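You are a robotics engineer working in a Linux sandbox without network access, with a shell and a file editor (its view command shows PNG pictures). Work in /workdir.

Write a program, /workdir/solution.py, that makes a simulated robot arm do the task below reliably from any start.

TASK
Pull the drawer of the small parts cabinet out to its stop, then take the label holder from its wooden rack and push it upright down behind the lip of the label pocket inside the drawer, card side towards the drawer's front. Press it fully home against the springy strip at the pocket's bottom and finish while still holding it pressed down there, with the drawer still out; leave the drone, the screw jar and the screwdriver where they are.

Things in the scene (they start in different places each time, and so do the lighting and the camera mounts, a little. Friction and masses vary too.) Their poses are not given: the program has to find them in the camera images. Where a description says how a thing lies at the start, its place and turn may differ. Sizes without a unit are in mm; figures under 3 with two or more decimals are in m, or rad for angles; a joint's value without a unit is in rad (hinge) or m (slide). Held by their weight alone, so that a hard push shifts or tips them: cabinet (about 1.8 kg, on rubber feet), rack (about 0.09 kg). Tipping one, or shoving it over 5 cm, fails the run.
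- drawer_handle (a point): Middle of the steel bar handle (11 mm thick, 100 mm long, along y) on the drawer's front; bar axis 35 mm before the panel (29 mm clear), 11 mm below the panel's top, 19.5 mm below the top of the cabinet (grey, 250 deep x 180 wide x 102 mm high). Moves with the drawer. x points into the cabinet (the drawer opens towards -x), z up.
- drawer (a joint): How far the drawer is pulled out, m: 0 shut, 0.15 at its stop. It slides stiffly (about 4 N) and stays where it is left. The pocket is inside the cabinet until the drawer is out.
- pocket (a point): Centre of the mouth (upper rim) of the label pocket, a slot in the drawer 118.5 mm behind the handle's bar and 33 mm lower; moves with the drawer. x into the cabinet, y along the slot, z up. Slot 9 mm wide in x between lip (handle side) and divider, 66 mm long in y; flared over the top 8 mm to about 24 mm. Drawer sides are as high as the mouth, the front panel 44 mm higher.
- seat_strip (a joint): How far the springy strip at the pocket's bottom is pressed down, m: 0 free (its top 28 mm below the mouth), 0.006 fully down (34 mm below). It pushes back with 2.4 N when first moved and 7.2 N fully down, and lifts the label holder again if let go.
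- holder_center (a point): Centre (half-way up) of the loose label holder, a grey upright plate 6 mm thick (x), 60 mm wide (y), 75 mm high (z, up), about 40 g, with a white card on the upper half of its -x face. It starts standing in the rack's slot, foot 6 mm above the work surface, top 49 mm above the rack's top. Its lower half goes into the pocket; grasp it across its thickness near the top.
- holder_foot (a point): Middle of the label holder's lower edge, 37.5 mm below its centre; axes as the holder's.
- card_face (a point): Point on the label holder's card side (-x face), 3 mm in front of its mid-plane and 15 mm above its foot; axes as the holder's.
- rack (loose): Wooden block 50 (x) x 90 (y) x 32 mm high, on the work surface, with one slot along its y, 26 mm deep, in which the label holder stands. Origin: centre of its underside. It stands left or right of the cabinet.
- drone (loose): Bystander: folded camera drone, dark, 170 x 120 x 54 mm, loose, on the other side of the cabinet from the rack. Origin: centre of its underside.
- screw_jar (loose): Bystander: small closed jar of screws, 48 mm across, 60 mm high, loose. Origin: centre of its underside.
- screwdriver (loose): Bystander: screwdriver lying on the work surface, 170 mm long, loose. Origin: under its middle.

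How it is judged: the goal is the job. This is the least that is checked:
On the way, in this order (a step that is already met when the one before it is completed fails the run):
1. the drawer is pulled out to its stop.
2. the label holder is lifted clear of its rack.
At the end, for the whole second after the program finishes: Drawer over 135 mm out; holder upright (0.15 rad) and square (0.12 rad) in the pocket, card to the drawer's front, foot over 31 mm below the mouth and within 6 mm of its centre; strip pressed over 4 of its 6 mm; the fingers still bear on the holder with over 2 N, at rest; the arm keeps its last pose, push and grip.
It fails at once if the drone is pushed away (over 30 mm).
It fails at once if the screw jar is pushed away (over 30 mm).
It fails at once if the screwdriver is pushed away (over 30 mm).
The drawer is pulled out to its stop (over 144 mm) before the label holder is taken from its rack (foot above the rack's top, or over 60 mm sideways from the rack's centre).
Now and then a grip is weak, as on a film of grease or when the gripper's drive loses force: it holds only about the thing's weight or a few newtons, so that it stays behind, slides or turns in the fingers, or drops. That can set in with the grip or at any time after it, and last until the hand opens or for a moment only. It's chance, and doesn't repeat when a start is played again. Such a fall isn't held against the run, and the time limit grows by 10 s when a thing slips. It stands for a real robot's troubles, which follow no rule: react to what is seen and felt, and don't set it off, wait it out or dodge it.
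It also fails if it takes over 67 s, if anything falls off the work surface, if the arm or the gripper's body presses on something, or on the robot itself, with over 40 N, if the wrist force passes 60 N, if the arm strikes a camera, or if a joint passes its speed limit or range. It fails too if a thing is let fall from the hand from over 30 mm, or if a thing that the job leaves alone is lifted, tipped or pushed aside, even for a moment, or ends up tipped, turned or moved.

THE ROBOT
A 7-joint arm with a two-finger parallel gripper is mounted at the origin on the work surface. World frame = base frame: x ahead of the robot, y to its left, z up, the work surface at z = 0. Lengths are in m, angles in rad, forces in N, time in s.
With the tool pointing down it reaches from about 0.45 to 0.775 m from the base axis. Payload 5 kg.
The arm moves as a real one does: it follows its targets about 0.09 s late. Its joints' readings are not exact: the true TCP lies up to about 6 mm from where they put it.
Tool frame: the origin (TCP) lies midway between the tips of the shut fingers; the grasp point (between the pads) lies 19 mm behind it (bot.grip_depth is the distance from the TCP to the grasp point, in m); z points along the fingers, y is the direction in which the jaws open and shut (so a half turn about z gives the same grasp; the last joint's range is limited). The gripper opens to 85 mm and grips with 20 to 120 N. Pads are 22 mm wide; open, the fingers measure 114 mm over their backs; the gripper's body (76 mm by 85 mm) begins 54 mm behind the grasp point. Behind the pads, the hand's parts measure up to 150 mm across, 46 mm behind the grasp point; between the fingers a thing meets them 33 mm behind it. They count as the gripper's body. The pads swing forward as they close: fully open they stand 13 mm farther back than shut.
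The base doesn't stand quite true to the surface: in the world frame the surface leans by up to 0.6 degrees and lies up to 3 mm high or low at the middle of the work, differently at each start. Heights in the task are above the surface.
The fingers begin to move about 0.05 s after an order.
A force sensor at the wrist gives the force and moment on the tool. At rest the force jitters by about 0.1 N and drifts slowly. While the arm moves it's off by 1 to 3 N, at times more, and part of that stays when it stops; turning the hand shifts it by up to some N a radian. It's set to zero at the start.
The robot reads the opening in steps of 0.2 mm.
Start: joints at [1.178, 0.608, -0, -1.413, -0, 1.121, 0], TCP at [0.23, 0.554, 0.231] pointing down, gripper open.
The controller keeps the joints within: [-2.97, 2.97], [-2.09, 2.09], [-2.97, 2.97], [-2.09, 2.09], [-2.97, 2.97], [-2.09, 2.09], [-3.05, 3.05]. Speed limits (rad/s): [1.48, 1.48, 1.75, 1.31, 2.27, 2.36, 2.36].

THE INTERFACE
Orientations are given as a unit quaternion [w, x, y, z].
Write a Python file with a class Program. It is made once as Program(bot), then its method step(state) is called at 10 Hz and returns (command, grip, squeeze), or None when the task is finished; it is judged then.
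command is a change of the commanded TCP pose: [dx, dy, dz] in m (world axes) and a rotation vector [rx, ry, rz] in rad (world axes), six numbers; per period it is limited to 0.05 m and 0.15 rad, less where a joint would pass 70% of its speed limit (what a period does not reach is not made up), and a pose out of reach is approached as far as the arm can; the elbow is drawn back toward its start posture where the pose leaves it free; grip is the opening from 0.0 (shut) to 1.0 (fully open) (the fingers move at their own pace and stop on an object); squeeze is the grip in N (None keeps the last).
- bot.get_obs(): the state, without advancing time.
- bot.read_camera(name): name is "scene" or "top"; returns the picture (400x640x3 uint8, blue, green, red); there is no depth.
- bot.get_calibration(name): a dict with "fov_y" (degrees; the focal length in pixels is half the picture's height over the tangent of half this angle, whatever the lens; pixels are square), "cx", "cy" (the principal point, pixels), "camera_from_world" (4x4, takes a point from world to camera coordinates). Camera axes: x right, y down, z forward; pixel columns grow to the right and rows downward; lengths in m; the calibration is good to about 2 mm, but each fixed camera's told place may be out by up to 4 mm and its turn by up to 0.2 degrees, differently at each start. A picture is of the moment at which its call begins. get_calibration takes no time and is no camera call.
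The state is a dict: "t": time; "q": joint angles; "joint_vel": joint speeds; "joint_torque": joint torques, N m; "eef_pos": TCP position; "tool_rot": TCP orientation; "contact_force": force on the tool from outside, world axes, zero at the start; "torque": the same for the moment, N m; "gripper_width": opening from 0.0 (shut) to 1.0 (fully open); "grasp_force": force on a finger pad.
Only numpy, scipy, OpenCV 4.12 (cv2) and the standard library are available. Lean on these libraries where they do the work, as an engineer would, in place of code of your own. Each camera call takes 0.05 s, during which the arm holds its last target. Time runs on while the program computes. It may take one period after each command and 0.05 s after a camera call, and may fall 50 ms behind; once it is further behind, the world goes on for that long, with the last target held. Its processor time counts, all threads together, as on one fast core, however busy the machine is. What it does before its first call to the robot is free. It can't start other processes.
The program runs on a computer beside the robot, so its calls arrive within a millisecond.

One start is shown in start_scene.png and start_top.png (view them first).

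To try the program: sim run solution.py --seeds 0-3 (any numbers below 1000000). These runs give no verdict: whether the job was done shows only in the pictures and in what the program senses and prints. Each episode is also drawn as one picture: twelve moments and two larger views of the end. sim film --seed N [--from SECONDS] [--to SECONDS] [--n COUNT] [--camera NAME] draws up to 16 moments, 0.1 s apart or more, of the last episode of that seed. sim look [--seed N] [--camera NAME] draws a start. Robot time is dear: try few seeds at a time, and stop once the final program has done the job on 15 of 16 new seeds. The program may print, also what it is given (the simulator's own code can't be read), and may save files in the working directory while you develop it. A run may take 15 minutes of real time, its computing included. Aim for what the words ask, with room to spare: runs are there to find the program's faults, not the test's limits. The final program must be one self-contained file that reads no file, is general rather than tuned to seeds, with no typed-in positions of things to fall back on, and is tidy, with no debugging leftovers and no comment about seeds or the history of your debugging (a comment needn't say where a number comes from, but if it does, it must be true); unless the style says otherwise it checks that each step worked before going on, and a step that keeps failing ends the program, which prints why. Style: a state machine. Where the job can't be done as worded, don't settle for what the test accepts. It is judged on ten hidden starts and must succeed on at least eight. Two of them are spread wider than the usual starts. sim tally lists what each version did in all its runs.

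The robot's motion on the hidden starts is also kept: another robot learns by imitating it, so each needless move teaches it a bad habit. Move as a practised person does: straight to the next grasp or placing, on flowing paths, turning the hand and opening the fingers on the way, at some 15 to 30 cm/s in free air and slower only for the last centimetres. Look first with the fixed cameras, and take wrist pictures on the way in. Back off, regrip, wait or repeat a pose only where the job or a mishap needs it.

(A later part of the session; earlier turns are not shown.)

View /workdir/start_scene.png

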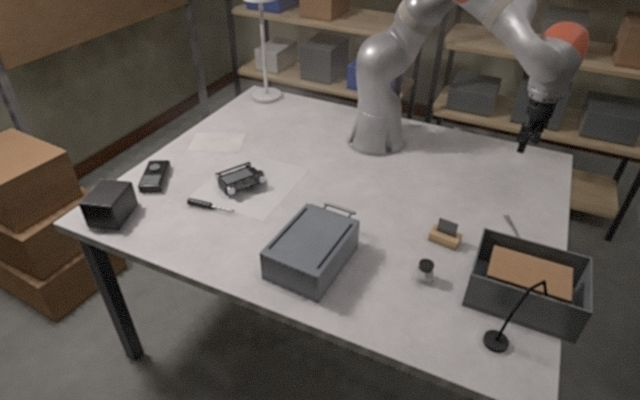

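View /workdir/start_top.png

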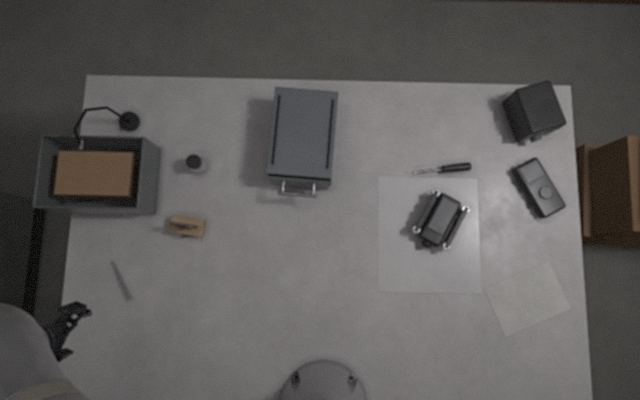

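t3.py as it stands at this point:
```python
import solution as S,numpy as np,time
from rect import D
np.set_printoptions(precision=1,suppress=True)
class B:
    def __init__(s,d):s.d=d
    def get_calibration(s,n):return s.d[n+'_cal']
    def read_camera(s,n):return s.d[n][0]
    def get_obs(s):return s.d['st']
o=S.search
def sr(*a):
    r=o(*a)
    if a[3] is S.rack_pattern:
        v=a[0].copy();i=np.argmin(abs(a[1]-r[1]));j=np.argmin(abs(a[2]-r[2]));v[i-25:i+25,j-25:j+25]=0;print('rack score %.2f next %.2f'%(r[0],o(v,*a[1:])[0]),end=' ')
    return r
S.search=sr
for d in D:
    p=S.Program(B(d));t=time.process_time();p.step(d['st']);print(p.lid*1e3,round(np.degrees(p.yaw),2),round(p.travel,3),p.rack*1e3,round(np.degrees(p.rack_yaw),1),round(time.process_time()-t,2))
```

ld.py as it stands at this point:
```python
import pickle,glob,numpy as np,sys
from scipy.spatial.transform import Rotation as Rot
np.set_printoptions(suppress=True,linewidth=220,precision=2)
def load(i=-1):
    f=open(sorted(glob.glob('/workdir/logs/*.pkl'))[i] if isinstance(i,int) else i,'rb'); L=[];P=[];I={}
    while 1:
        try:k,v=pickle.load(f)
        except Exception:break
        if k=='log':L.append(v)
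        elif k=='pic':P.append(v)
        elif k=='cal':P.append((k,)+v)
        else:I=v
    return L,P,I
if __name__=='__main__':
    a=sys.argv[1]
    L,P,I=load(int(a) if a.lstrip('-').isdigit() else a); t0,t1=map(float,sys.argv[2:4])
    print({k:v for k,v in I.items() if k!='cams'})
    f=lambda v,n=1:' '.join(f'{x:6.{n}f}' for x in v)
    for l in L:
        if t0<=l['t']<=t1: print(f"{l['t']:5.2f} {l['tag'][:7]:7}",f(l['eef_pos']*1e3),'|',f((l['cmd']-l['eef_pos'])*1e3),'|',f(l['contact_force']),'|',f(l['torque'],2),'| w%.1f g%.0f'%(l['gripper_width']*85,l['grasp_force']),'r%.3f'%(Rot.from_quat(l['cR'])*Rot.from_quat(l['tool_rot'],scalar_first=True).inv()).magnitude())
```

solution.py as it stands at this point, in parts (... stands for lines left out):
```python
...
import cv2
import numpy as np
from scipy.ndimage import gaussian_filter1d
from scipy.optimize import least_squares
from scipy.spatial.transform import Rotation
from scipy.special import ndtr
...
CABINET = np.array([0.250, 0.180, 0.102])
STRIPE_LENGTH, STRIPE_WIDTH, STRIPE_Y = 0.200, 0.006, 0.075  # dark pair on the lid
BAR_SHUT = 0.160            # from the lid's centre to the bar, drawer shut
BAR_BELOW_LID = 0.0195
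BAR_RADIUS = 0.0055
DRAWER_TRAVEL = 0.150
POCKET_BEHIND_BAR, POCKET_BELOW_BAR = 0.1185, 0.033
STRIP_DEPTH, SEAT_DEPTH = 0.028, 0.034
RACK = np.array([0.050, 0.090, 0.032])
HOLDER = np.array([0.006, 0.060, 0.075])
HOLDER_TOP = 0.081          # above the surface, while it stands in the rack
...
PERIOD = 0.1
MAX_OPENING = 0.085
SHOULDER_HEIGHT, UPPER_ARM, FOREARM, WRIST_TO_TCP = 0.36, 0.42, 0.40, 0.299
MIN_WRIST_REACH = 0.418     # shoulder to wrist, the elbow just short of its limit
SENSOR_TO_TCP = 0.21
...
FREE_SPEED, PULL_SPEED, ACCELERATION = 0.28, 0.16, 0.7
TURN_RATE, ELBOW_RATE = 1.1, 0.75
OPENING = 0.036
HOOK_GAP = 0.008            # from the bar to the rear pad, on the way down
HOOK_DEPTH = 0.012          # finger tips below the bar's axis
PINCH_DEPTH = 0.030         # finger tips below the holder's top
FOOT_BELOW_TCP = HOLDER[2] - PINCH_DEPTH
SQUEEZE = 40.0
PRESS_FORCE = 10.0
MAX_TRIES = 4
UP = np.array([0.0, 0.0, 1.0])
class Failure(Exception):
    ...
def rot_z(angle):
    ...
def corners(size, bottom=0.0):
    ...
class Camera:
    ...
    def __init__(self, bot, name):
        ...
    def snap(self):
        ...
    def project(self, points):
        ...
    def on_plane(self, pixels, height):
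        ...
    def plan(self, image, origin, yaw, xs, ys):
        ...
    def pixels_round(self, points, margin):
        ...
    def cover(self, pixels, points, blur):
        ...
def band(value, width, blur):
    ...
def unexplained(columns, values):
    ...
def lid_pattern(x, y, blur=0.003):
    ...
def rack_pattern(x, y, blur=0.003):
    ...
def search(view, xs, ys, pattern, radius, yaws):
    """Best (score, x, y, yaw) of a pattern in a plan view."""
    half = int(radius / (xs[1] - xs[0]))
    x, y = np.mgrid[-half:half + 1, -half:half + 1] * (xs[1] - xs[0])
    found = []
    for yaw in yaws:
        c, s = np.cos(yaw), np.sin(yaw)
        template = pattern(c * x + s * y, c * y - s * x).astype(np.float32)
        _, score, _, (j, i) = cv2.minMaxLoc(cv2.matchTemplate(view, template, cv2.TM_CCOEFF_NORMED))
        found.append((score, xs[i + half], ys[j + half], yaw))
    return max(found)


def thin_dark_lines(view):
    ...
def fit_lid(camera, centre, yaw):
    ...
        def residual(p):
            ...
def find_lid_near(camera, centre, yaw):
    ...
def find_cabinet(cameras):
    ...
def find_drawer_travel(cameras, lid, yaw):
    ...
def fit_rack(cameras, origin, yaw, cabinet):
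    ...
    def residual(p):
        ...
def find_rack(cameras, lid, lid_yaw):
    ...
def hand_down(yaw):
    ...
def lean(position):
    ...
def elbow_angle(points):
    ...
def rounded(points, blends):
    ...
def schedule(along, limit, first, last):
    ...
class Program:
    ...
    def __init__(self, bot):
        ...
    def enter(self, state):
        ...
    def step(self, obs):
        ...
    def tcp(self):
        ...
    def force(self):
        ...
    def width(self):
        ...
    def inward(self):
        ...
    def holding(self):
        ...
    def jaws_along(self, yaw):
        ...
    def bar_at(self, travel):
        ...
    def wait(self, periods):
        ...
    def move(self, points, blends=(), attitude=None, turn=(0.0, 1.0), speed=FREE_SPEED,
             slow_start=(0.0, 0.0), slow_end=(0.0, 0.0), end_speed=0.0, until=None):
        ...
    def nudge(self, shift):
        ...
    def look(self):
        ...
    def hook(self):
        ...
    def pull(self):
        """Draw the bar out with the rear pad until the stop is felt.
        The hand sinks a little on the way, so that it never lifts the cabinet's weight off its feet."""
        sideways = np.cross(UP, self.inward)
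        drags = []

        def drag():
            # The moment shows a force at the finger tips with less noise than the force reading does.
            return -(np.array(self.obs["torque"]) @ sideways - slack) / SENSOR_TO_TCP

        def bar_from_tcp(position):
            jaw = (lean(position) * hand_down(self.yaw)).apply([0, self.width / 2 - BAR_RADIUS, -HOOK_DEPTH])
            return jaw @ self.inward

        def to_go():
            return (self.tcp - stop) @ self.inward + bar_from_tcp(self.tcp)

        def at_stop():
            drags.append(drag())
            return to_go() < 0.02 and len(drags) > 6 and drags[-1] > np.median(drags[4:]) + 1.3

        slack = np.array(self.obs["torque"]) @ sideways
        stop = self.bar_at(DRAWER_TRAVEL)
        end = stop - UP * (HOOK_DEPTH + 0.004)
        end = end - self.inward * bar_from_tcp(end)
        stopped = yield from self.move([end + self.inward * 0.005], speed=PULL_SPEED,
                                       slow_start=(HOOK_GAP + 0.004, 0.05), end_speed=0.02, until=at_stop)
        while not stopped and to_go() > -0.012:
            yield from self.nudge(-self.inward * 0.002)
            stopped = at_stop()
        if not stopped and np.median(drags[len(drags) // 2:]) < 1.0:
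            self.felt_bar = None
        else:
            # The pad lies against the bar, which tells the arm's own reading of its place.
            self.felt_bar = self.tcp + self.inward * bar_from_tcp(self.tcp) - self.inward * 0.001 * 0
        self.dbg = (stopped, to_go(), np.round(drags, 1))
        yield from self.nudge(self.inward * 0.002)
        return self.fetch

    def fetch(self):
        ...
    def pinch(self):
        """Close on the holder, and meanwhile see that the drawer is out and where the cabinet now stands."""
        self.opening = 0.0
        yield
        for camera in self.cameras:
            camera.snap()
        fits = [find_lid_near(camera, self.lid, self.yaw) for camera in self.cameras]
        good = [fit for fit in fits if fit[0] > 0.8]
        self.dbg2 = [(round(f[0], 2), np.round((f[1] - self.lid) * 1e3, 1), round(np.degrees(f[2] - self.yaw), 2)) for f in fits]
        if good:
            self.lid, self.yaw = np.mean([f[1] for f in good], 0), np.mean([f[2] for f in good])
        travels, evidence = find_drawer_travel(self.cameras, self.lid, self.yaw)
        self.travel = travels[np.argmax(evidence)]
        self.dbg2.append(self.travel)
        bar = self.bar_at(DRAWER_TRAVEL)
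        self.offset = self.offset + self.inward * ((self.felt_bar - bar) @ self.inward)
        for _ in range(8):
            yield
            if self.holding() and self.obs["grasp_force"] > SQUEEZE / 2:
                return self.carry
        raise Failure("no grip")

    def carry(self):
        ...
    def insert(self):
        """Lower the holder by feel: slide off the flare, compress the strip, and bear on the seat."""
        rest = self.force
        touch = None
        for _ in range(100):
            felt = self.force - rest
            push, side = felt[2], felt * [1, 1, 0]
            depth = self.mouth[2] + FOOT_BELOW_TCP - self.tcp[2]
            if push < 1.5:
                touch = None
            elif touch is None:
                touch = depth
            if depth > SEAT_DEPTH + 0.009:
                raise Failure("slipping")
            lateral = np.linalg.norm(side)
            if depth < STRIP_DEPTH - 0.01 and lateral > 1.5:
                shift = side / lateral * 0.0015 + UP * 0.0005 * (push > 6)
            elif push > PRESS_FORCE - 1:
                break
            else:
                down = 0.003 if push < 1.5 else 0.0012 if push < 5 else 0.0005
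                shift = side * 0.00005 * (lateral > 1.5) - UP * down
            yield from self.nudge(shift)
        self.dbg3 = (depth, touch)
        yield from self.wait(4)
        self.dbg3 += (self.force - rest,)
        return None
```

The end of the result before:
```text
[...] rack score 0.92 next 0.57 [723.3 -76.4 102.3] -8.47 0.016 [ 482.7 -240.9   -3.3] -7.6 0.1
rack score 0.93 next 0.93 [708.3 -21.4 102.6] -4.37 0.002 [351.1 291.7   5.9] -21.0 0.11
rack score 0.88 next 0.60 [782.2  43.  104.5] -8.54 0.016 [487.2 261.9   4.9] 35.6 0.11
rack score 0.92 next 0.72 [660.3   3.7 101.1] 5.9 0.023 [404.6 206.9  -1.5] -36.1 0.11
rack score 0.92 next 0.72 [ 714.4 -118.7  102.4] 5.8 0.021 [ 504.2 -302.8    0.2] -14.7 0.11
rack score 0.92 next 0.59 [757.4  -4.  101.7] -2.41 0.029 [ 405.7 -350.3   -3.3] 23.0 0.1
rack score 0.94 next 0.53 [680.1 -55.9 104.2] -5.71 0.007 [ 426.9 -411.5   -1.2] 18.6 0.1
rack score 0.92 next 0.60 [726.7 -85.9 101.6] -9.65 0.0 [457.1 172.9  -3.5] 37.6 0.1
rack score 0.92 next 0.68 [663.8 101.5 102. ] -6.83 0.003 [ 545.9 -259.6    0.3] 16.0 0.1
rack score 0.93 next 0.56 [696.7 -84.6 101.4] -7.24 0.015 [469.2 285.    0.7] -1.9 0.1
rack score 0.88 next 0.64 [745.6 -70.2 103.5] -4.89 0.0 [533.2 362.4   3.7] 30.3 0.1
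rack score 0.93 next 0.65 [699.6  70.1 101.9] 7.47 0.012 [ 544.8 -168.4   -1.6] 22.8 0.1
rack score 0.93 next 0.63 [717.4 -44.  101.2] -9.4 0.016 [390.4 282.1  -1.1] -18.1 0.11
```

```bash
cd /workdir; python3 - <<'EOF'
s=open('solution.py').read()
s=s.replace('''    found = []
    for yaw in yaws:
        c, s = np.cos(yaw), np.sin(yaw)
        template = pattern(c * x + s * y, c * y - s * x).astype(np.float32)
        _, score, _, (j, i) = cv2.minMaxLoc(cv2.matchTemplate(view, template, cv2.TM_CCOEFF_NORMED))
''','''    # Normalised correlation, with a floor under the contrast so that blank patches cannot win.
    variance = cv2.blur(view ** 2, x.shape) - cv2.blur(view, x.shape) ** 2
    contrast = np.sqrt(variance + 0.03 ** 2)[half:-half, half:-half]
    found = []
    for yaw in yaws:
        c, s = np.cos(yaw), np.sin(yaw)
        template = pattern(c * x + s * y, c * y - s * x).astype(np.float32)
        match = cv2.matchTemplate(view, template, cv2.TM_CCOEFF) / (contrast * template.std() * template.size)
        _, score, _, (j, i) = cv2.minMaxLoc(match)
''')
open('solution.py','w').write(s)
EOF
OMP_NUM_THREADS=1 python3 t3.py | cut -c1-60; cat solution.py wrap.py > dev.py; sim run dev.py --seeds 0-3
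```

```text
rack score 0.88 next 0.27 [733.  -44.3 105.5] -9.97 0.022 [4
rack score 0.89 next 0.19 [707.3 118.7 101. ] 9.36 0.01 [ 34
rack score 0.84 next 0.28 [674.3   8.4 101.7] 1.61 0.0 [377.
rack score 0.89 next 0.23 [723.3 -76.4 102.3] -8.47 0.016 [ 
rack score 0.87 next 0.25 [708.3 -21.4 102.6] -4.37 0.002 [3
rack score 0.84 next 0.19 [782.2  43.  104.5] -8.54 0.016 [4
rack score 0.87 next 0.20 [660.3   3.7 101.1] 5.9 0.023 [404
rack score 0.88 next 0.27 [ 714.4 -118.7  102.4] 5.8 0.021 [
rack score 0.83 next 0.28 [757.4  -4.  101.7] -2.41 0.029 [ 
rack score 0.90 next 0.24 [680.1 -55.9 104.2] -5.71 0.007 [ 
rack score 0.88 next 0.25 [726.7 -85.9 101.6] -9.65 0.0 [457
rack score 0.87 next 0.19 [663.8 101.5 102. ] -6.83 0.003 [ 
rack score 0.86 next 0.26 [696.7 -84.6 101.4] -7.24 0.015 [4
rack score 0.81 next 0.19 [745.6 -70.2 103.5] -4.89 0.0 [533
rack score 0.88 next 0.18 [699.6  70.1 101.9] 7.47 0.012 [ 5
rack score 0.85 next 0.19 [717.4 -44.  101.2] -9.4 0.016 [39
seed 0: ran (12.91 s, 0.11 s of it while the program computed)
  peaks (forces smoothed over 0.04 s; joint_speed as a share of its limit): {'wrist_N': 13.49, 'joint_speed': 0.39}
  printed:
    /workdir/logs/1799220602_10115.pkl
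    Done: the holder is pressed home.
    look@0.0 hook@0.0 pull@3.9 fetch@5.7 pinch@7.4 carry@7.7 insert@9.5 | weak []
    offset [-0.9319  0.1633  0.    ] (np.True_, np.float64(-0.002191437501347414), array([ 0. , -0.1, -0.1,  4.8,  5.3,  5. ,  4.9,  5.1,  5. ,  5. ,  4.4,  3.7,  3.8,  4.2,  4.1,  4.1,  9.2])) [(np.float64(0.94), array([-1.1,  0.3,  0. ]), np.float64(-0.11)), (np.float64(0.93), array([-1.3,  0.1,  0. ]), np.float64(0.18)), np.float64(0.03700000000000005)] (np.float64(0.03196821169281629), np.float64(0.028634023709507198), array([-2.5441,  0.0504, 14.0527]))
seed 1: ran (13.51 s, 0.11 s of it while the program computed)
  peaks (forces smoothed over 0.04 s; joint_speed as a share of its limit): {'wrist_N': 16.17, 'joint_speed': 0.42}
  printed:
    /workdir/logs/1799220602_10119.pkl
    Done: the holder is pressed home.
    look@0.0 hook@0.0 pull@3.6 fetch@5.5 pinch@7.6 carry@7.9 insert@10.2 | weak []
    offset [0.308  0.0506 0.    ] (np.True_, np.float64(-0.0019683085937336874), array([0.1, 0.1, 4.1, 4.8, 5.4, 5. , 5. , 5.1, 5. , 4.9, 4.9, 4.4, 4.2, 4.3, 4.3, 4.4, 4.3, 7.4])) [(np.float64(0.98), array([-1.8, -0.3,  0. ]), np.float64(-0.13)), (np.float64(0.97), array([-2.7, -0.3,  0. ]), np.float64(0.04)), np.float64(0.01500000000000003)] (np.float64(0.03031904612536701), np.float64(0.02566278543257121), array([-2.9772, -0.5339, 16.1321]))
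seed 2: ran (13.3 s, 0.1 s of it while the program computed)
  peaks (forces smoothed over 0.04 s; joint_speed as a share of its limit): {'wrist_N': 14.64, 'joint_speed': 0.42}
  printed:
    /workdir/logs/1799220602_10117.pkl
    Done: the holder is pressed home.
    look@0.0 hook@0.0 pull@4.0 fetch@5.9 pinch@7.7 carry@8.0 insert@9.7 | weak []
    offset [-2.7739  0.4109  0.    ] (np.True_, np.float64(-0.003908766524884307), array([ 0.1, -0. , -0.1,  4.9,  5.4,  5.1,  4.9,  5. ,  5. ,  5.1,  4.5,  3.8,  3.9,  4.2,  4.4,  4.2,  4.3,  7.3])) [(np.float64(0.96), array([-1. ,  0.2,  0. ]), np.float64(-0.06)), (np.float64(0.91), array([-1.2,  0.2,  0. ]), np.float64(0.13)), np.float64(0.03800000000000005)] (np.float64(0.036165750371584066), np.float64(0.031657032428117876), array([-2.9975,  0.2239, 15.1431]))
seed 3: ran (14.31 s, 0.11 s of it while the program computed)
  peaks (forces smoothed over 0.04 s; joint_speed as a share of its limit): {'wrist_N': 14.34, 'joint_speed': 0.41}
  printed:
    /workdir/logs/1799220602_10116.pkl
    Done: the holder is pressed home.
    look@0.0 hook@0.0 pull@3.8 fetch@5.8 pinch@8.0 carry@8.3 insert@10.5 | weak []
    offset [-3.3315 -0.095   0.    ] (np.True_, np.float64(-0.004211729296496231), array([ 0.1, -0. ,  0.1,  4.8,  5.1,  5. ,  5.2,  5. ,  4.6,  5.1,  5.1,  4.9,  4.5,  4.6,  4.8,  4.7,  4.7,  4.8,  8.8])) [(np.float64(0.96), array([-0.7, -0. ,  0. ]), np.float64(0.13)), (np.float64(0.98), array([-1.1, -0. ,  0. ]), np.float64(-0.08)), np.float64(0.035000000000000045)] (np.float64(0.03734273252264593), np.float64(0.0316848369551478), array([-1.6319, -1.0445, 14.1855]))
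seed 0 drawn, picture: /workdir/pics/film_23_0.png
seed 1 drawn, picture: /workdir/pics/film_23_1.png
seed 2 drawn, picture: /workdir/pics/film_23_2.png
seed 3 drawn, picture: /workdir/pics/film_23_3.png
4 run
```

```bash
cd /workdir; python3 ld.py logs/1799220602_10119.pkl 7 14 | cut -c1-150;  for f in 10115 10117 10116; do python3 ld.py logs/1799220602_$f.pkl 10.2 14 | tail -16; done
```

View /workdir/pics/film_23_1.png

```text
{'lid': array([0.71, 0.12, 0.1 ]), 'yaw': np.float64(0.16288183739663406), 'travel': np.float64(0.01500000000000003), 'rack': array([ 0.35, -0.25,  0.
 7.01 fetch    354.0 -212.4  134.4 |   -3.4  -20.3   -3.1 |   -0.9    0.4    0.4 |   0.00   0.02  -0.00 | w35.9 g0 r0.006
 7.11 fetch    350.7 -236.1  125.7 |   -2.7  -13.9  -13.6 |   -0.2    0.6    2.5 |  -0.06   0.02  -0.03 | w35.9 g0 r0.001
 7.21 fetch    348.4 -249.7  107.2 |   -0.9   -3.5  -15.9 |   -0.6   -1.7   -0.0 |  -0.09   0.02  -0.01 | w35.9 g0 r0.001
 7.31 fetch    347.6 -253.0   88.4 |   -0.1   -0.3  -11.8 |   -0.3   -0.4   -0.3 |  -0.03   0.02   0.00 | w35.9 g0 r0.001
 7.41 fetch    347.4 -253.2   74.8 |    0.1   -0.0   -8.0 |   -0.1   -0.1   -0.4 |  -0.01  -0.02   0.01 | w35.9 g0 r0.000
 7.51 fetch    347.5 -253.3   64.8 |    0.0   -0.0   -7.0 |    0.1   -0.2    0.5 |   0.00   0.01   0.01 | w35.9 g0 r0.000
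 7.61 pinch    347.5 -253.2   57.6 |    0.1   -0.0   -3.1 |    0.2    0.6   -1.0 |   0.01   0.00  -0.00 | w35.9 g0 r0.000
 7.71 pinch    347.4 -253.2   54.8 |    0.1   -0.1   -0.3 |    0.7    0.6   -0.4 |   0.01   0.01  -0.00 | w30.2 g0 r0.000
 7.91 carry    347.5 -253.3   54.5 |   -0.0    0.0   -0.0 |    0.1    0.5    3.1 |   0.02   0.20   0.00 | w5.3 g42 r0.000
 8.01 carry    347.5 -253.2   55.6 |    0.0   -0.1    2.4 |    0.3    0.6   -0.6 |  -0.00  -0.01  -0.02 | w5.3 g41 r0.000
 8.11 carry    347.4 -253.2   60.8 |    0.1   -0.1    7.2 |    0.4    0.6   -1.3 |   0.01   0.00  -0.02 | w5.3 g41 r0.001
 8.21 carry    347.4 -253.2   71.9 |    0.1   -0.1   11.0 |    0.2    1.3   -2.0 |   0.00  -0.01   0.00 | w5.3 g41 r0.000
 8.31 carry    347.5 -253.2   88.5 |    0.1    0.1   16.1 |   -0.3    1.1   -1.2 |  -0.00   0.00   0.00 | w5.3 g41 r0.001
 8.41 carry    348.6 -251.4  111.1 |    1.7    3.7   20.0 |    0.8   -0.4   -0.9 |  -0.05   0.02  -0.00 | w5.3 g41 r0.001
 8.51 carry    352.7 -243.7  135.8 |    5.0   10.8   17.2 |   -0.1   -1.1   -0.2 |  -0.09   0.01  -0.01 | w5.3 g41 r0.001
 8.61 carry    361.1 -227.2  154.6 |    7.8   17.0    9.3 |   -0.2    0.1    0.3 |  -0.05   0.01   0.01 | w5.3 g41 r0.002
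 8.71 carry    372.4 -204.5  163.6 |    8.8   19.1    2.4 |    0.4   -0.3    0.4 |  -0.04  -0.00  -0.01 | w5.3 g41 r0.003
 8.81 carry    384.5 -179.8  165.8 |    9.1   19.4    0.2 |    1.0   -0.1   -0.2 |   0.02  -0.02   0.01 | w5.3 g41 r0.003
 8.91 carry    396.8 -154.9  165.9 |    9.2   19.4   -0.0 |   -0.7   -0.2   -1.6 |   0.01  -0.01   0.02 | w5.3 g41 r0.003
 9.01 carry    409.1 -130.0  165.9 |    9.2   19.4   -0.0 |    0.0    0.1   -1.5 |   0.00  -0.03  -0.02 | w5.3 g41 r0.004
 9.11 carry    421.4 -105.1  165.9 |    9.2   19.4   -0.0 |   -0.0   -0.3   -0.3 |   0.00  -0.01  -0.00 | w5.3 g41 r0.004
 9.21 carry    433.8  -80.2  165.9 |    9.2   19.4    0.0 |    0.5    0.3    0.5 |  -0.01   0.01  -0.00 | w5.3 g41 r0.004
 9.31 carry    446.2  -55.3  165.9 |    9.2   19.4   -0.0 |    0.7    0.5   -0.7 |  -0.02   0.00   0.01 | w5.3 g41 r0.004
 9.41 carry    458.5  -30.4  166.0 |    9.2   19.4   -0.0 |    0.2    0.9   -1.1 |  -0.01  -0.02  -0.01 | w5.3 g41 r0.003
 9.51 carry    470.9   -5.5  166.0 |    9.2   19.4   -0.0 |   -0.1    0.4   -0.6 |   0.01  -0.01   0.01 | w5.3 g41 r0.003
 9.61 carry    483.2   19.5  166.0 |    9.2   19.4   -0.0 |   -0.3    0.6   -0.1 |  -0.01  -0.01  -0.01 | w5.3 g41 r0.003
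 9.71 carry    495.6   44.3  165.2 |    9.1   19.3   -1.7 |    0.6    0.7    0.5 |  -0.01  -0.00  -0.01 | w5.3 g41 r0.002
 9.81 carry    507.2   67.3  158.8 |    6.8   14.9  -11.3 |    1.6    0.7    2.7 |   0.06  -0.03  -0.01 | w5.3 g41 r0.001
 9.91 carry    514.3   82.3  142.7 |    2.2    4.8  -14.9 |    1.1    2.3    0.2 |   0.12  -0.04   0.00 | w5.3 g41 r0.001
10.01 carry    516.2   86.9  125.1 |    0.4    0.5  -11.0 |    0.9    1.4   -1.0 |   0.05  -0.02  -0.00 | w5.3 g41 r0.001
10.11 carry    516.4   87.4  112.9 |    0.2    0.0   -6.1 |    0.1    0.6   -0.6 |  -0.00  -0.02   0.00 | w5.3 g41 r0.001
10.21 insert   516.5   87.4  105.7 |    0.1   -0.0   -4.2 |    0.5    0.2   -0.4 |  -0.01  -0.01  -0.01 | w5.3 g41 r0.000
10.31 insert   516.5   87.4  100.9 |    0.1    0.0   -2.5 |    0.7    0.3   -0.7 |   0.00  -0.00  -0.00 | w5.3 g41 r0.000
10.41 insert   516.5   87.4   97.7 |    0.0    0.0   -2.3 |    0.4    0.4   -0.2 |   0.03   0.02  -0.00 | w5.3 g41 r0.000
10.51 insert   516.6   87.4   94.7 |    0.0    0.0   -2.3 |    0.9    0.5   -0.3 |   0.00  -0.02  -0.01 | w5.3 g41 r0.000
10.61 insert   516.6   87.4   91.7 |    0.0    0.0   -2.3 |    0.9    0.4   -0.8 |  -0.00  -0.01  -0.00 | w5.3 g41 r0.000
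10.71 insert   516.6   87.4   88.7 |    0.0   -0.0   -2.3 |    0.4    0.3   -0.2 |   0.02  -0.02  -0.01 | w5.3 g41 r0.000
10.81 insert   516.6   87.4   85.7 |    0.0   -0.0   -2.3 |    0.1    0.5   -0.5 |   0.01   0.00  -0.01 | w5.3 g41 r0.000
10.91 insert   516.6   87.4   82.7 |    0.0   -0.0   -2.3 |    0.6    0.6   -0.2 |  -0.01  -0.01  -0.01 | w5.3 g41 r0.000
11.01 insert   516.6   87.4   79.7 |    0.0    0.0   -2.3 |    0.2    0.3   -0.5 |  -0.00   0.01  -0.00 | w5.3 g41 r0.000
11.11 insert   516.6   87.4   76.7 |    0.0    0.0   -2.3 |    0.3    0.6   -0.3 |  -0.02  -0.01   0.01 | w5.3 g41 r0.000
11.21 insert   516.6   87.4   73.7 |    0.0   -0.0   -2.3 |    0.2    0.1    0.0 |   0.01  -0.01  -0.01 | w5.3 g41 r0.000
11.31 insert   516.6   87.4   70.7 |    0.0   -0.0   -2.3 |    0.2    0.7   -0.3 |   0.01   0.00   0.00 | w5.3 g41 r0.000
11.41 insert   516.6   87.4   67.8 |   -0.0   -0.0   -2.3 |    0.0    0.4    2.7 |  -0.02   0.16  -0.01 | w5.3 g42 r0.000
11.51 insert   516.6   87.4   65.4 |   -0.0   -0.0   -1.2 |   -0.1    0.1    4.5 |  -0.01   0.20  -0.01 | w5.3 g42 r0.000
11.61 insert   516.6   87.4   64.1 |   -0.0   -0.0   -1.0 |   -1.1    0.4    5.9 |  -0.03   0.29  -0.01 | w5.3 g42 r0.000
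11.71 insert   516.6   87.4   63.1 |   -0.1   -0.0   -0.6 |   -1.0    0.1    9.9 |  -0.05   0.34  -0.01 | w5.3 g43 r0.000
11.81 insert   516.7   87.5   62.9 |   -0.2   -0.0   -0.4 |   -2.4    0.0   15.2 |  -0.12   0.67   0.01 | w5.3 g44 r0.000
11.91 insert   516.7   87.5   62.9 |   -0.2   -0.0   -0.3 |   -2.3    0.0   15.8 |  -0.14   0.69  -0.00 | w5.3 g44 r0.000
12.01 insert   516.7   87.5   62.9 |   -0.2   -0.0   -0.4 |   -2.3   -0.2   16.0 |  -0.12   0.69  -0.02 | w5.3 g44 r0.000
12.11 insert   516.7   87.5   62.9 |   -0.2   -0.0   -0.4 |   -2.5   -0.4   15.7 |  -0.13   0.67   0.00 | w5.3 g44 r0.000
{'lid': array([ 0.73, -0.04,  0.11]), 'yaw': np.float64(-0.17344024332563543), 'travel': np.float64(0.03700000000000005), 'rack': array([0.49, 0.22, 0.01]), 'rack_yaw': np.float64(0.11049830742542771), 'offset': array([-0.,  0.,  0.]), 'mouth': array([ 0.54, -0.01,  0.05])}
10.21 insert   542.2  -10.9   87.4 |    0.0    0.0   -2.3 |   -0.6    0.2   -0.9 |   0.01  -0.01  -0.00 | w5.3 g40 r0.000
10.31 insert   542.2  -10.9   84.4 |    0.0    0.0   -2.3 |   -0.3   -0.3   -0.6 |   0.01   0.02  -0.01 | w5.3 g40 r0.000
10.41 insert   542.2  -10.9   81.4 |    0.0    0.0   -2.3 |   -0.7    0.4   -0.4 |   0.02  -0.01  -0.02 | w5.3 g40 r0.000
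10.51 insert   542.2  -10.9   78.4 |    0.0    0.0   -2.3 |   -0.3    0.2   -0.3 |   0.01   0.01   0.02 | w5.3 g40 r0.000
10.61 insert   542.2  -10.9   75.4 |    0.0    0.0   -2.3 |   -0.2   -0.3   -0.5 |  -0.01   0.01  -0.00 | w5.3 g40 r0.000
10.71 insert   542.2  -10.9   72.4 |    0.0    0.0   -2.3 |   -0.3   -0.1   -0.3 |   0.03   0.01   0.01 | w5.3 g40 r0.000
10.81 insert   542.2  -10.9   69.4 |   -0.0   -0.0   -2.4 |   -1.3   -0.1    4.2 |   0.03   0.20  -0.01 | w5.3 g41 r0.000
10.91 insert   542.3  -10.9   67.3 |   -0.0   -0.0   -0.7 |   -0.5    0.4    5.2 |   0.06   0.17  -0.01 | w5.3 g41 r0.000
11.01 insert   542.3  -10.9   66.6 |   -0.1   -0.0   -0.5 |   -1.2    0.4    5.8 |   0.03   0.27  -0.01 | w5.3 g41 r0.000
11.11 insert   542.3  -10.9   66.1 |   -0.1   -0.0   -0.5 |   -1.9    0.3    8.0 |   0.03   0.32   0.02 | w5.3 g42 r0.000
11.21 insert   542.4  -10.9   65.9 |   -0.1   -0.0   -0.3 |   -2.8    0.4   12.4 |   0.04   0.63  -0.01 | w5.3 g42 r0.000
11.31 insert   542.4  -10.9   65.9 |   -0.1   -0.0   -0.3 |   -3.0    0.3   12.7 |   0.06   0.64  -0.02 | w5.3 g42 r0.000
11.41 insert   542.4  -10.9   65.9 |   -0.1   -0.0   -0.3 |   -2.8    0.0   12.9 |   0.02   0.65   0.00 | w5.3 g42 r0.000
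11.51 insert   542.4  -10.9   65.9 |   -0.1   -0.0   -0.3 |   -2.9    0.3   12.8 |   0.03   0.64  -0.03 | w5.3 g42 r0.000
10.40 insert   529.9  -47.7   84.1 |    0.0   -0.0   -2.3 |   -0.4   -0.1   -0.4 |  -0.00  -0.02   0.00 | w5.5 g42 r0.000
10.50 insert   529.9  -47.7   81.1 |    0.0   -0.0   -2.3 |   -0.3   -0.2   -0.4 |  -0.01  -0.01  -0.00 | w5.5 g42 r0.000
10.60 insert   529.9  -47.7   78.1 |    0.0   -0.0   -2.3 |   -0.1   -0.2   -0.3 |  -0.02  -0.01  -0.02 | w5.5 g42 r0.000
10.70 insert   529.9  -47.7   75.1 |    0.0   -0.0   -2.3 |    0.7    0.6   -0.3 |  -0.02   0.00  -0.00 | w5.5 g42 r0.000
10.80 insert   529.9  -47.7   72.1 |    0.0   -0.0   -2.3 |   -0.1   -0.3    0.1 |  -0.00   0.01  -0.01 | w5.5 g42 r0.000
10.90 insert   529.9  -47.7   69.1 |    0.0   -0.0   -2.3 |    0.3   -0.3    0.1 |   0.02  -0.01  -0.01 | w5.5 g42 r0.000
11.00 insert   529.9  -47.7   66.1 |    0.0   -0.0   -2.3 |    0.2   -0.3   -0.4 |  -0.01  -0.01   0.01 | w5.5 g42 r0.000
11.10 insert   530.0  -47.7   63.2 |   -0.0   -0.0   -2.3 |   -0.7    0.2    3.3 |   0.04   0.11   0.01 | w5.5 g42 r0.000
11.20 insert   530.0  -47.7   60.8 |   -0.0   -0.0   -1.2 |   -0.5    0.5    5.2 |   0.04   0.14   0.00 | w5.5 g43 r0.000
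11.30 insert   530.0  -47.7   59.7 |   -0.1    0.0   -0.6 |   -0.9    0.2    6.1 |   0.04   0.21   0.01 | w5.5 g43 r0.000
11.40 insert   530.0  -47.8   59.1 |   -0.1    0.0   -0.5 |   -0.8   -0.2    6.5 |   0.03   0.23   0.01 | w5.5 g43 r0.000
11.50 insert   530.0  -47.8   58.7 |   -0.1    0.0   -0.5 |   -1.5   -0.7    8.6 |  -0.03   0.29   0.00 | w5.5 g43 r0.000
11.60 insert   530.1  -47.8   58.5 |   -0.2    0.0   -0.3 |   -2.6   -0.2   14.4 |  -0.01   0.63  -0.01 | w5.5 g44 r0.000
11.70 insert   530.1  -47.8   58.4 |   -0.2    0.0   -0.3 |   -2.6   -0.2   14.4 |  -0.01   0.67  -0.01 | w5.5 g44 r0.000
11.80 insert   530.1  -47.8   58.4 |   -0.2    0.0   -0.3 |   -2.9    0.1   14.4 |  -0.01   0.66  -0.03 | w5.5 g44 r0.000
11.90 insert   530.1  -47.8   58.4 |   -0.2    0.0   -0.3 |   -2.6   -0.3   14.6 |  -0.03   0.65  -0.02 | w5.5 g44 r0.000
11.41 insert   480.2    2.7   80.3 |    0.1   -0.0   -2.1 |    0.1    0.1   -0.4 |  -0.02  -0.00   0.02 | w5.5 g40 r0.000
11.51 insert   480.2    2.7   77.5 |   -0.0    0.0   -2.3 |   -0.2    0.1   -0.9 |  -0.00  -0.01   0.01 | w5.5 g40 r0.000
11.61 insert   480.2    2.7   74.5 |    0.0    0.0   -2.3 |   -0.0    0.1   -0.7 |   0.01   0.00  -0.01 | w5.5 g40 r0.000
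11.71 insert   480.2    2.7   71.5 |    0.0    0.0   -2.3 |   -0.4    0.3   -0.4 |  -0.00  -0.00  -0.00 | w5.5 g40 r0.000
11.81 insert   480.2    2.7   68.5 |    0.0    0.0   -2.3 |   -0.6    0.0   -1.3 |  -0.02  -0.01   0.00 | w5.5 g40 r0.000
11.91 insert   480.2    2.7   65.5 |    0.0    0.0   -2.3 |    0.4   -0.1   -1.0 |   0.00  -0.01  -0.01 | w5.5 g40 r0.000
12.01 insert   480.3    2.7   62.6 |   -0.0    0.0   -2.3 |   -0.2   -0.6    1.8 |  -0.06   0.04  -0.00 | w5.5 g40 r0.000
12.11 insert   480.3    2.7   60.2 |   -0.0    0.0   -1.1 |   -0.1   -0.6    3.9 |  -0.03   0.06  -0.01 | w5.5 g41 r0.000
12.21 insert   480.3    2.7   58.9 |   -0.1    0.0   -1.0 |   -0.8   -0.5    5.2 |  -0.05   0.12   0.01 | w5.5 g41 r0.000
12.31 insert   480.3    2.6   57.9 |   -0.1    0.0   -0.6 |   -0.4   -0.9    5.6 |  -0.05   0.13  -0.01 | w5.5 g41 r0.000
12.41 insert   480.4    2.6   57.4 |   -0.1    0.0   -0.5 |   -0.5   -1.3    6.3 |  -0.06   0.14   0.01 | w5.5 g41 r0.000
12.51 insert   480.4    2.6   56.9 |   -0.1    0.1   -0.6 |   -1.9   -1.1   12.7 |  -0.12   0.34   0.00 | w5.5 g42 r0.000
12.61 insert   480.4    2.6   56.6 |   -0.2    0.1   -0.3 |   -2.0   -0.9   13.1 |  -0.10   0.48   0.02 | w5.5 g42 r0.000
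12.71 insert   480.4    2.6   56.6 |   -0.2    0.1   -0.3 |   -2.2   -1.2   13.4 |  -0.09   0.54   0.02 | w5.5 g42 r0.000
12.81 insert   480.4    2.6   56.6 |   -0.2    0.1   -0.3 |   -2.1   -1.1   13.7 |  -0.10   0.54   0.00 | w5.5 g42 r0.000
12.91 insert   480.4    2.6   56.6 |   -0.2    0.1   -0.3 |   -2.1   -1.0   13.6 |  -0.11   0.53   0.01 | w5.5 g42 r0.000
```

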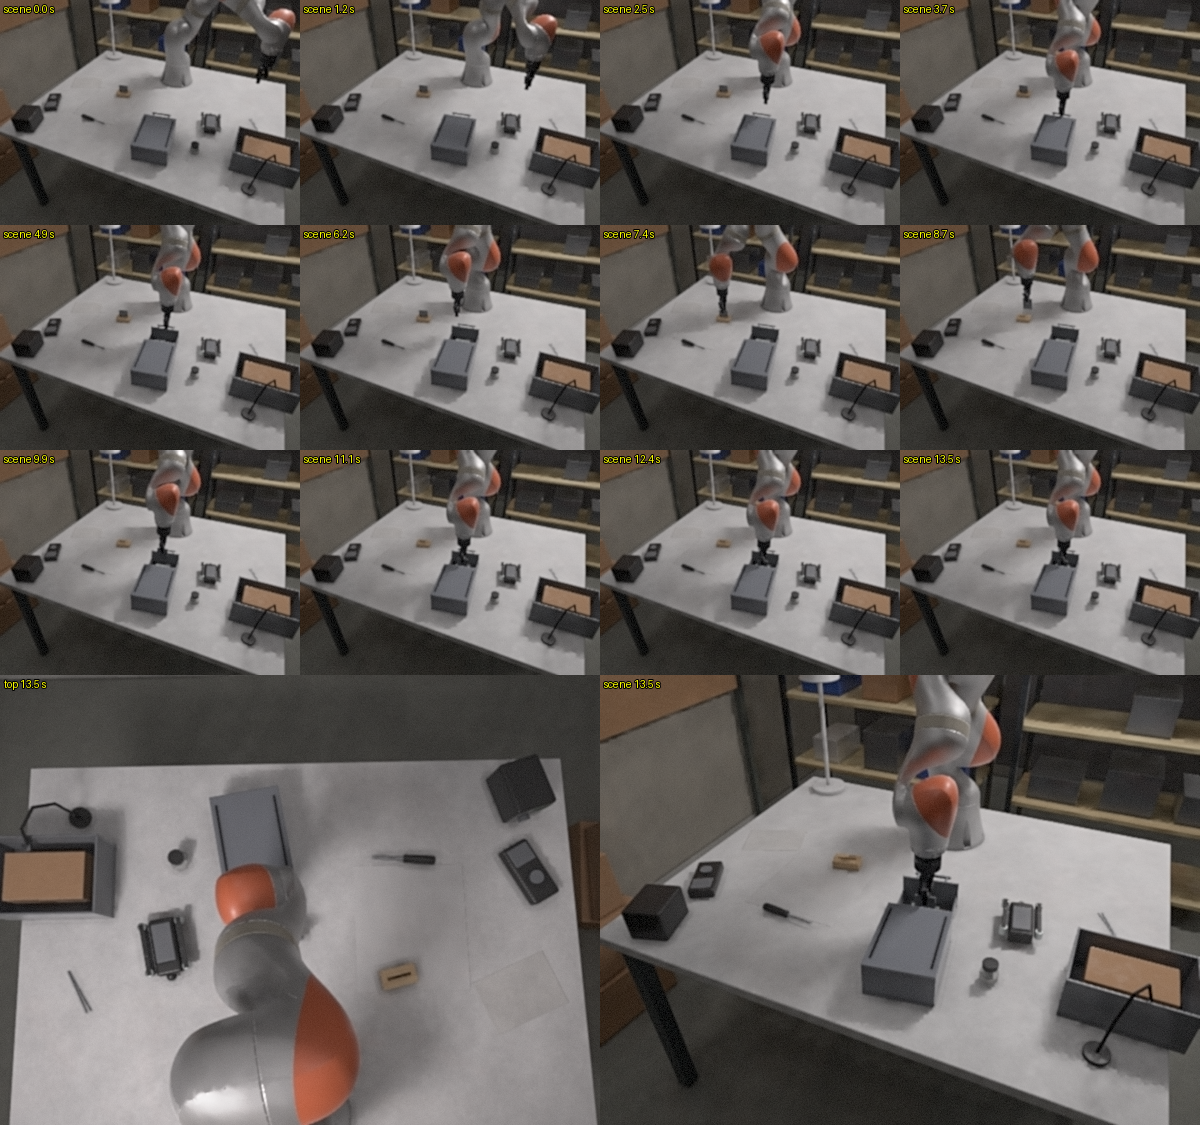

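```bash
cd /workdir; python3 - <<'EOF'
s=open('solution.py').read()
s=s.replace("self.travel = travels[np.argmax(evidence)]","self.travel = travels[np.argmax(evidence * (travels > 0.07))]")
s=s.replace("down = 0.003 if push < 1.5 else 0.0012 if push < 5 else 0.0005","down = 0.003 if push < 1.5 else 0.001 if push < 5 else 0.0003")
s=s.replace("self.dbg = (stopped, to_go(), np.round(drags, 1))","self.dbg = (bool(stopped), round(float(to_go()),4), np.round(drags, 1)[-4:])")
s=s.replace("[(round(f[0], 2), np.round((f[1] - self.lid) * 1e3, 1), round(np.degrees(f[2] - self.yaw), 2)) for f in fits]","[np.round([f[0],*((f[1] - self.lid) * 1e3)[:2],np.degrees(f[2] - self.yaw)], 2) for f in fits]")
s=s.replace("self.dbg2.append(self.travel)","self.dbg2.append(round(float(self.travel),3))")
s=s.replace("self.dbg3 = (depth, touch)","self.dbg3 = (np.round([depth, touch],4),np.round((self.position-self.mouth)@rot_z(self.yaw),4)[:2])")
open('solution.py','w').write(s)
EOF
cat solution.py wrap.py > dev.py; sim run dev.py --seeds 4-15 | grep -v drawn | sed 's/array//g; s/(forces smoothed.*limit)//'
```

```text
seed 4: ran (12.42 s, 0.12 s of it while the program computed)
  peaks : {'wrist_N': 13.85, 'joint_speed': 0.38}
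  printed:
    /workdir/logs/1799220633_14019.pkl
    Done: the holder is pressed home.
    look@0.0 hook@0.0 pull@3.8 fetch@5.4 pinch@7.0 carry@7.3 insert@9.1 | weak []
    offset [ 3.7268 -0.5568  0.    ] (True, 0.0015, ([3.9, 4. , 4.4, 8.3])) [([ 0.98, -2.18,  0.43, -0.22]), ([ 0.96, -2.31,  0.2 ,  0.31]), 0.148] (([0.0317, 0.0286]), ([-0.0001,  0.    ]), ([-2.6066,  0.3228, 13.4356]))
seed 5: ran (14.11 s, 0.11 s of it while the program computed)
  peaks : {'wrist_N': 13.83, 'joint_speed': 0.44}
  printed:
    /workdir/logs/1799220633_14023.pkl
    Done: the holder is pressed home.
    look@0.0 hook@0.0 pull@3.9 fetch@5.8 pinch@7.8 carry@8.1 insert@10.3 | weak []
    offset [-1.0715  0.0828  0.    ] (True, -0.0019, ([4.4, 4.5, 4.5, 9.9])) [([ 0.97, -0.84,  0.05, -0.24]), ([ 0.97, -0.88,  0.03,  0.19]), 0.15] (([0.0307, 0.0257]), ([0., 0.]), ([-2.6957, -0.0342, 13.8223]))
seed 6: ran (14.5 s, 0.1 s of it while the program computed)
  peaks : {'wrist_N': 14.16, 'joint_speed': 0.45}
  printed:
    /workdir/logs/1799220633_14021.pkl
    Done: the holder is pressed home.
    look@0.0 hook@0.0 pull@3.9 fetch@5.6 pinch@7.8 carry@8.1 insert@10.5 | weak []
    offset [-1.4998  0.0626  0.    ] (True, -0.0026, ([4.1, 4.2, 4.2, 6.8])) [([ 0.96, -0.98,  0.13, -0.09]), ([ 0.98, -1.22,  0.08,  0.16]), 0.148] (([0.0373, 0.0317]), ([-0.0001, -0.0001]), ([-2.0082, -0.8221, 14.3574]))
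seed 7: ran (15.01 s, 0.11 s of it while the program computed)
  peaks : {'wrist_N': 13.28, 'joint_speed': 0.5}
  printed:
    /workdir/logs/1799220633_14027.pkl
    Done: the holder is pressed home.
    look@0.0 hook@0.0 pull@3.9 fetch@5.8 pinch@8.2 carry@8.5 insert@10.9 | weak []
    offset [ 0.3244 -0.0326  0.    ] (True, -0.0018, ([4.7, 4.8, 4.9, 9.5])) [([ 0.98, -2.07,  0.24,  0.09]), ([ 0.96, -2.23,  0.22, -0.13]), 0.148] (([0.0349, 0.0287]), ([ 0.0001, -0.    ]), ([-1.1274, -0.7133, 14.192 ]))
seed 8: ran (13.6 s, 0.1 s of it while the program computed)
  peaks : {'wrist_N': 14.04, 'joint_speed': 0.67}
  printed:
    /workdir/logs/1799220642_14794.pkl
    Done: the holder is pressed home.
    look@0.0 hook@0.0 pull@3.8 fetch@5.8 pinch@7.6 carry@7.9 insert@9.7 | weak []
    offset [-4.8742 -0.5103  0.    ] (True, -0.0059, ([4.8, 4.8, 4.8, 9.2])) [([ 0.94, -1.19, -0.1 ,  0.05]), ([ 0.96, -0.84, -0.08,  0.07]), 0.148] (([0.0343, 0.0307]), ([0.003 , 0.0004]), ([-1.8026, -0.3151, 13.8197]))
seed 9: ran (13.38 s, 0.08 s of it while the program computed)
  peaks : {'wrist_N': 15.33, 'joint_speed': 0.57}
  printed:
    /workdir/logs/1799220642_15042.pkl
    Done: the holder is pressed home.
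    look@0.0 hook@0.0 pull@4.3 fetch@6.3 pinch@7.9 carry@8.2 insert@9.8 | weak []
    offset [-5.3204 -0.5447  0.    ] (True, -0.0065, ([4.3, 4.4, 4.2, 9.6])) [([ 0.96, -1.45,  0.04, -0.12]), ([ 0.97, -0.8 ,  0.19,  0.2 ]), 0.149] (([0.0355, 0.0316]), ([0., 0.]), ([-2.4615,  0.9248, 15.2567]))
seed 10: ran (14.51 s, 0.11 s of it while the program computed)
  peaks : {'wrist_N': 14.87, 'joint_speed': 0.43}
  printed:
    /workdir/logs/1799220643_15073.pkl
    Done: the holder is pressed home.
    look@0.0 hook@0.0 pull@4.0 fetch@5.9 pinch@8.1 carry@8.4 insert@10.6 | weak []
    offset [-2.4459  0.3102  0.    ] (True, -0.004, ([4.4, 4.4, 4.5, 7.7])) [([ 0.92, -0.91,  0.19, -0.02]), ([ 0.89, -2.03,  0.31,  0.04]), 0.15] (([0.0344, 0.0287]), ([0., 0.]), ([-2.3781,  0.7682, 15.4805]))
seed 11: ran (13.41 s, 0.11 s of it while the program computed)
  peaks : {'wrist_N': 17.17, 'joint_speed': 0.39}
  printed:
    /workdir/logs/1799220643_15076.pkl
    Done: the holder is pressed home.
    look@0.0 hook@0.0 pull@4.1 fetch@5.9 pinch@7.6 carry@7.9 insert@9.8 | weak ['8.2:5', '8.3:4', '8.4:4', '8.5:4', '8.6:4', '8.7:4', '8.8:4', '8.9:4', '9.0:4', '9.1:4', '9.2:4', '9.3:4']
    offset [ 1.2664 -0.2153  0.    ] (True, -0.0, ([ 4.1,  4.3,  4.3, 10. ])) [([ 0.97, -1.79,  0.37,  0.04]), ([ 0.95, -0.77,  0.18, -0.03]), 0.145] (([0.0124, 0.0134]), ([-0.0002,  0.0017]), ([-2.3989,  1.1825, 15.1681]))
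seed 12: ran (14.59 s, 0.09 s of it while the program computed)
  peaks : {'wrist_N': 13.63, 'joint_speed': 0.52}
  printed:
    /workdir/logs/1799220651_16193.pkl
    Done: the holder is pressed home.
    look@0.0 hook@0.0 pull@3.4 fetch@5.3 pinch@7.8 carry@8.1 insert@10.5 | weak []
    offset [-0.9357  0.1137  0.    ] (True, -0.0022, ([4.5, 4.5, 4.4, 8.8])) [([ 0.91, -1.28,  0.18,  0.06]), ([ 0.95, -1.22,  0.16, -0.26]), 0.145] (([0.037 , 0.0317]), ([0., 0.]), ([-1.9914, -1.2032, 14.5319]))
seed 13: ran (15.9 s, 0.1 s of it while the program computed)
  peaks : {'wrist_N': 15.39, 'joint_speed': 0.56}
  printed:
    /workdir/logs/1799220652_16294.pkl
    Done: the holder is pressed home.
    look@0.0 hook@0.0 pull@4.1 fetch@6.2 pinch@8.6 carry@8.9 insert@11.4 | weak []
    offset [-5.263   0.4474  0.    ] (True, -0.0064, ([4.3, 4.4, 4.4, 9.5])) [([ 0.97, -0.98,  0.23, -0.02]), ([ 0.96, -1.29,  0.16,  0.06]), 0.147] (([0.0339, 0.0277]), ([-0.0005, -0.0027]), ([-2.8036,  0.6814, 15.5698]))
seed 14: ran (13.41 s, 0.11 s of it while the program computed)
  peaks : {'wrist_N': 13.85, 'joint_speed': 0.51}
  printed:
    /workdir/logs/1799220652_16348.pkl
    Done: the holder is pressed home.
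    look@0.0 hook@0.0 pull@3.7 fetch@5.6 pinch@7.5 carry@7.8 insert@9.6 | weak []
    offset [-1.2722 -0.1672  0.    ] (True, -0.0021, ([ 7.6,  7.7,  7.7, 11.1])) [([ 0.97, -1.13, -0.1 ,  0.09]), ([ 0.98, -0.49,  0.04, -0.05]), 0.15] (([0.0368, 0.0317]), ([0., 0.]), ([-1.355 , -0.6866, 14.0304]))
seed 15: ran (13.81 s, 0.11 s of it while the program computed)
  peaks : {'wrist_N': 15.06, 'joint_speed': 0.42}
  printed:
    /workdir/logs/1799220654_16548.pkl
    Done: the holder is pressed home.
    look@0.0 hook@0.0 pull@3.9 fetch@5.7 pinch@7.6 carry@7.9 insert@10.1 | weak []
    offset [-1.2351  0.2057  0.    ] (True, -0.002, ([4.4, 4.4, 4.4, 7.5])) [([ 0.96, -0.85,  0.2 ,  0.04]), ([ 0.91, -0.63,  0.23, -0.11]), 0.149] (([0.0358, 0.0316]), ([0., 0.]), ([-2.0186,  0.4944, 15.0933]))
12 run
```

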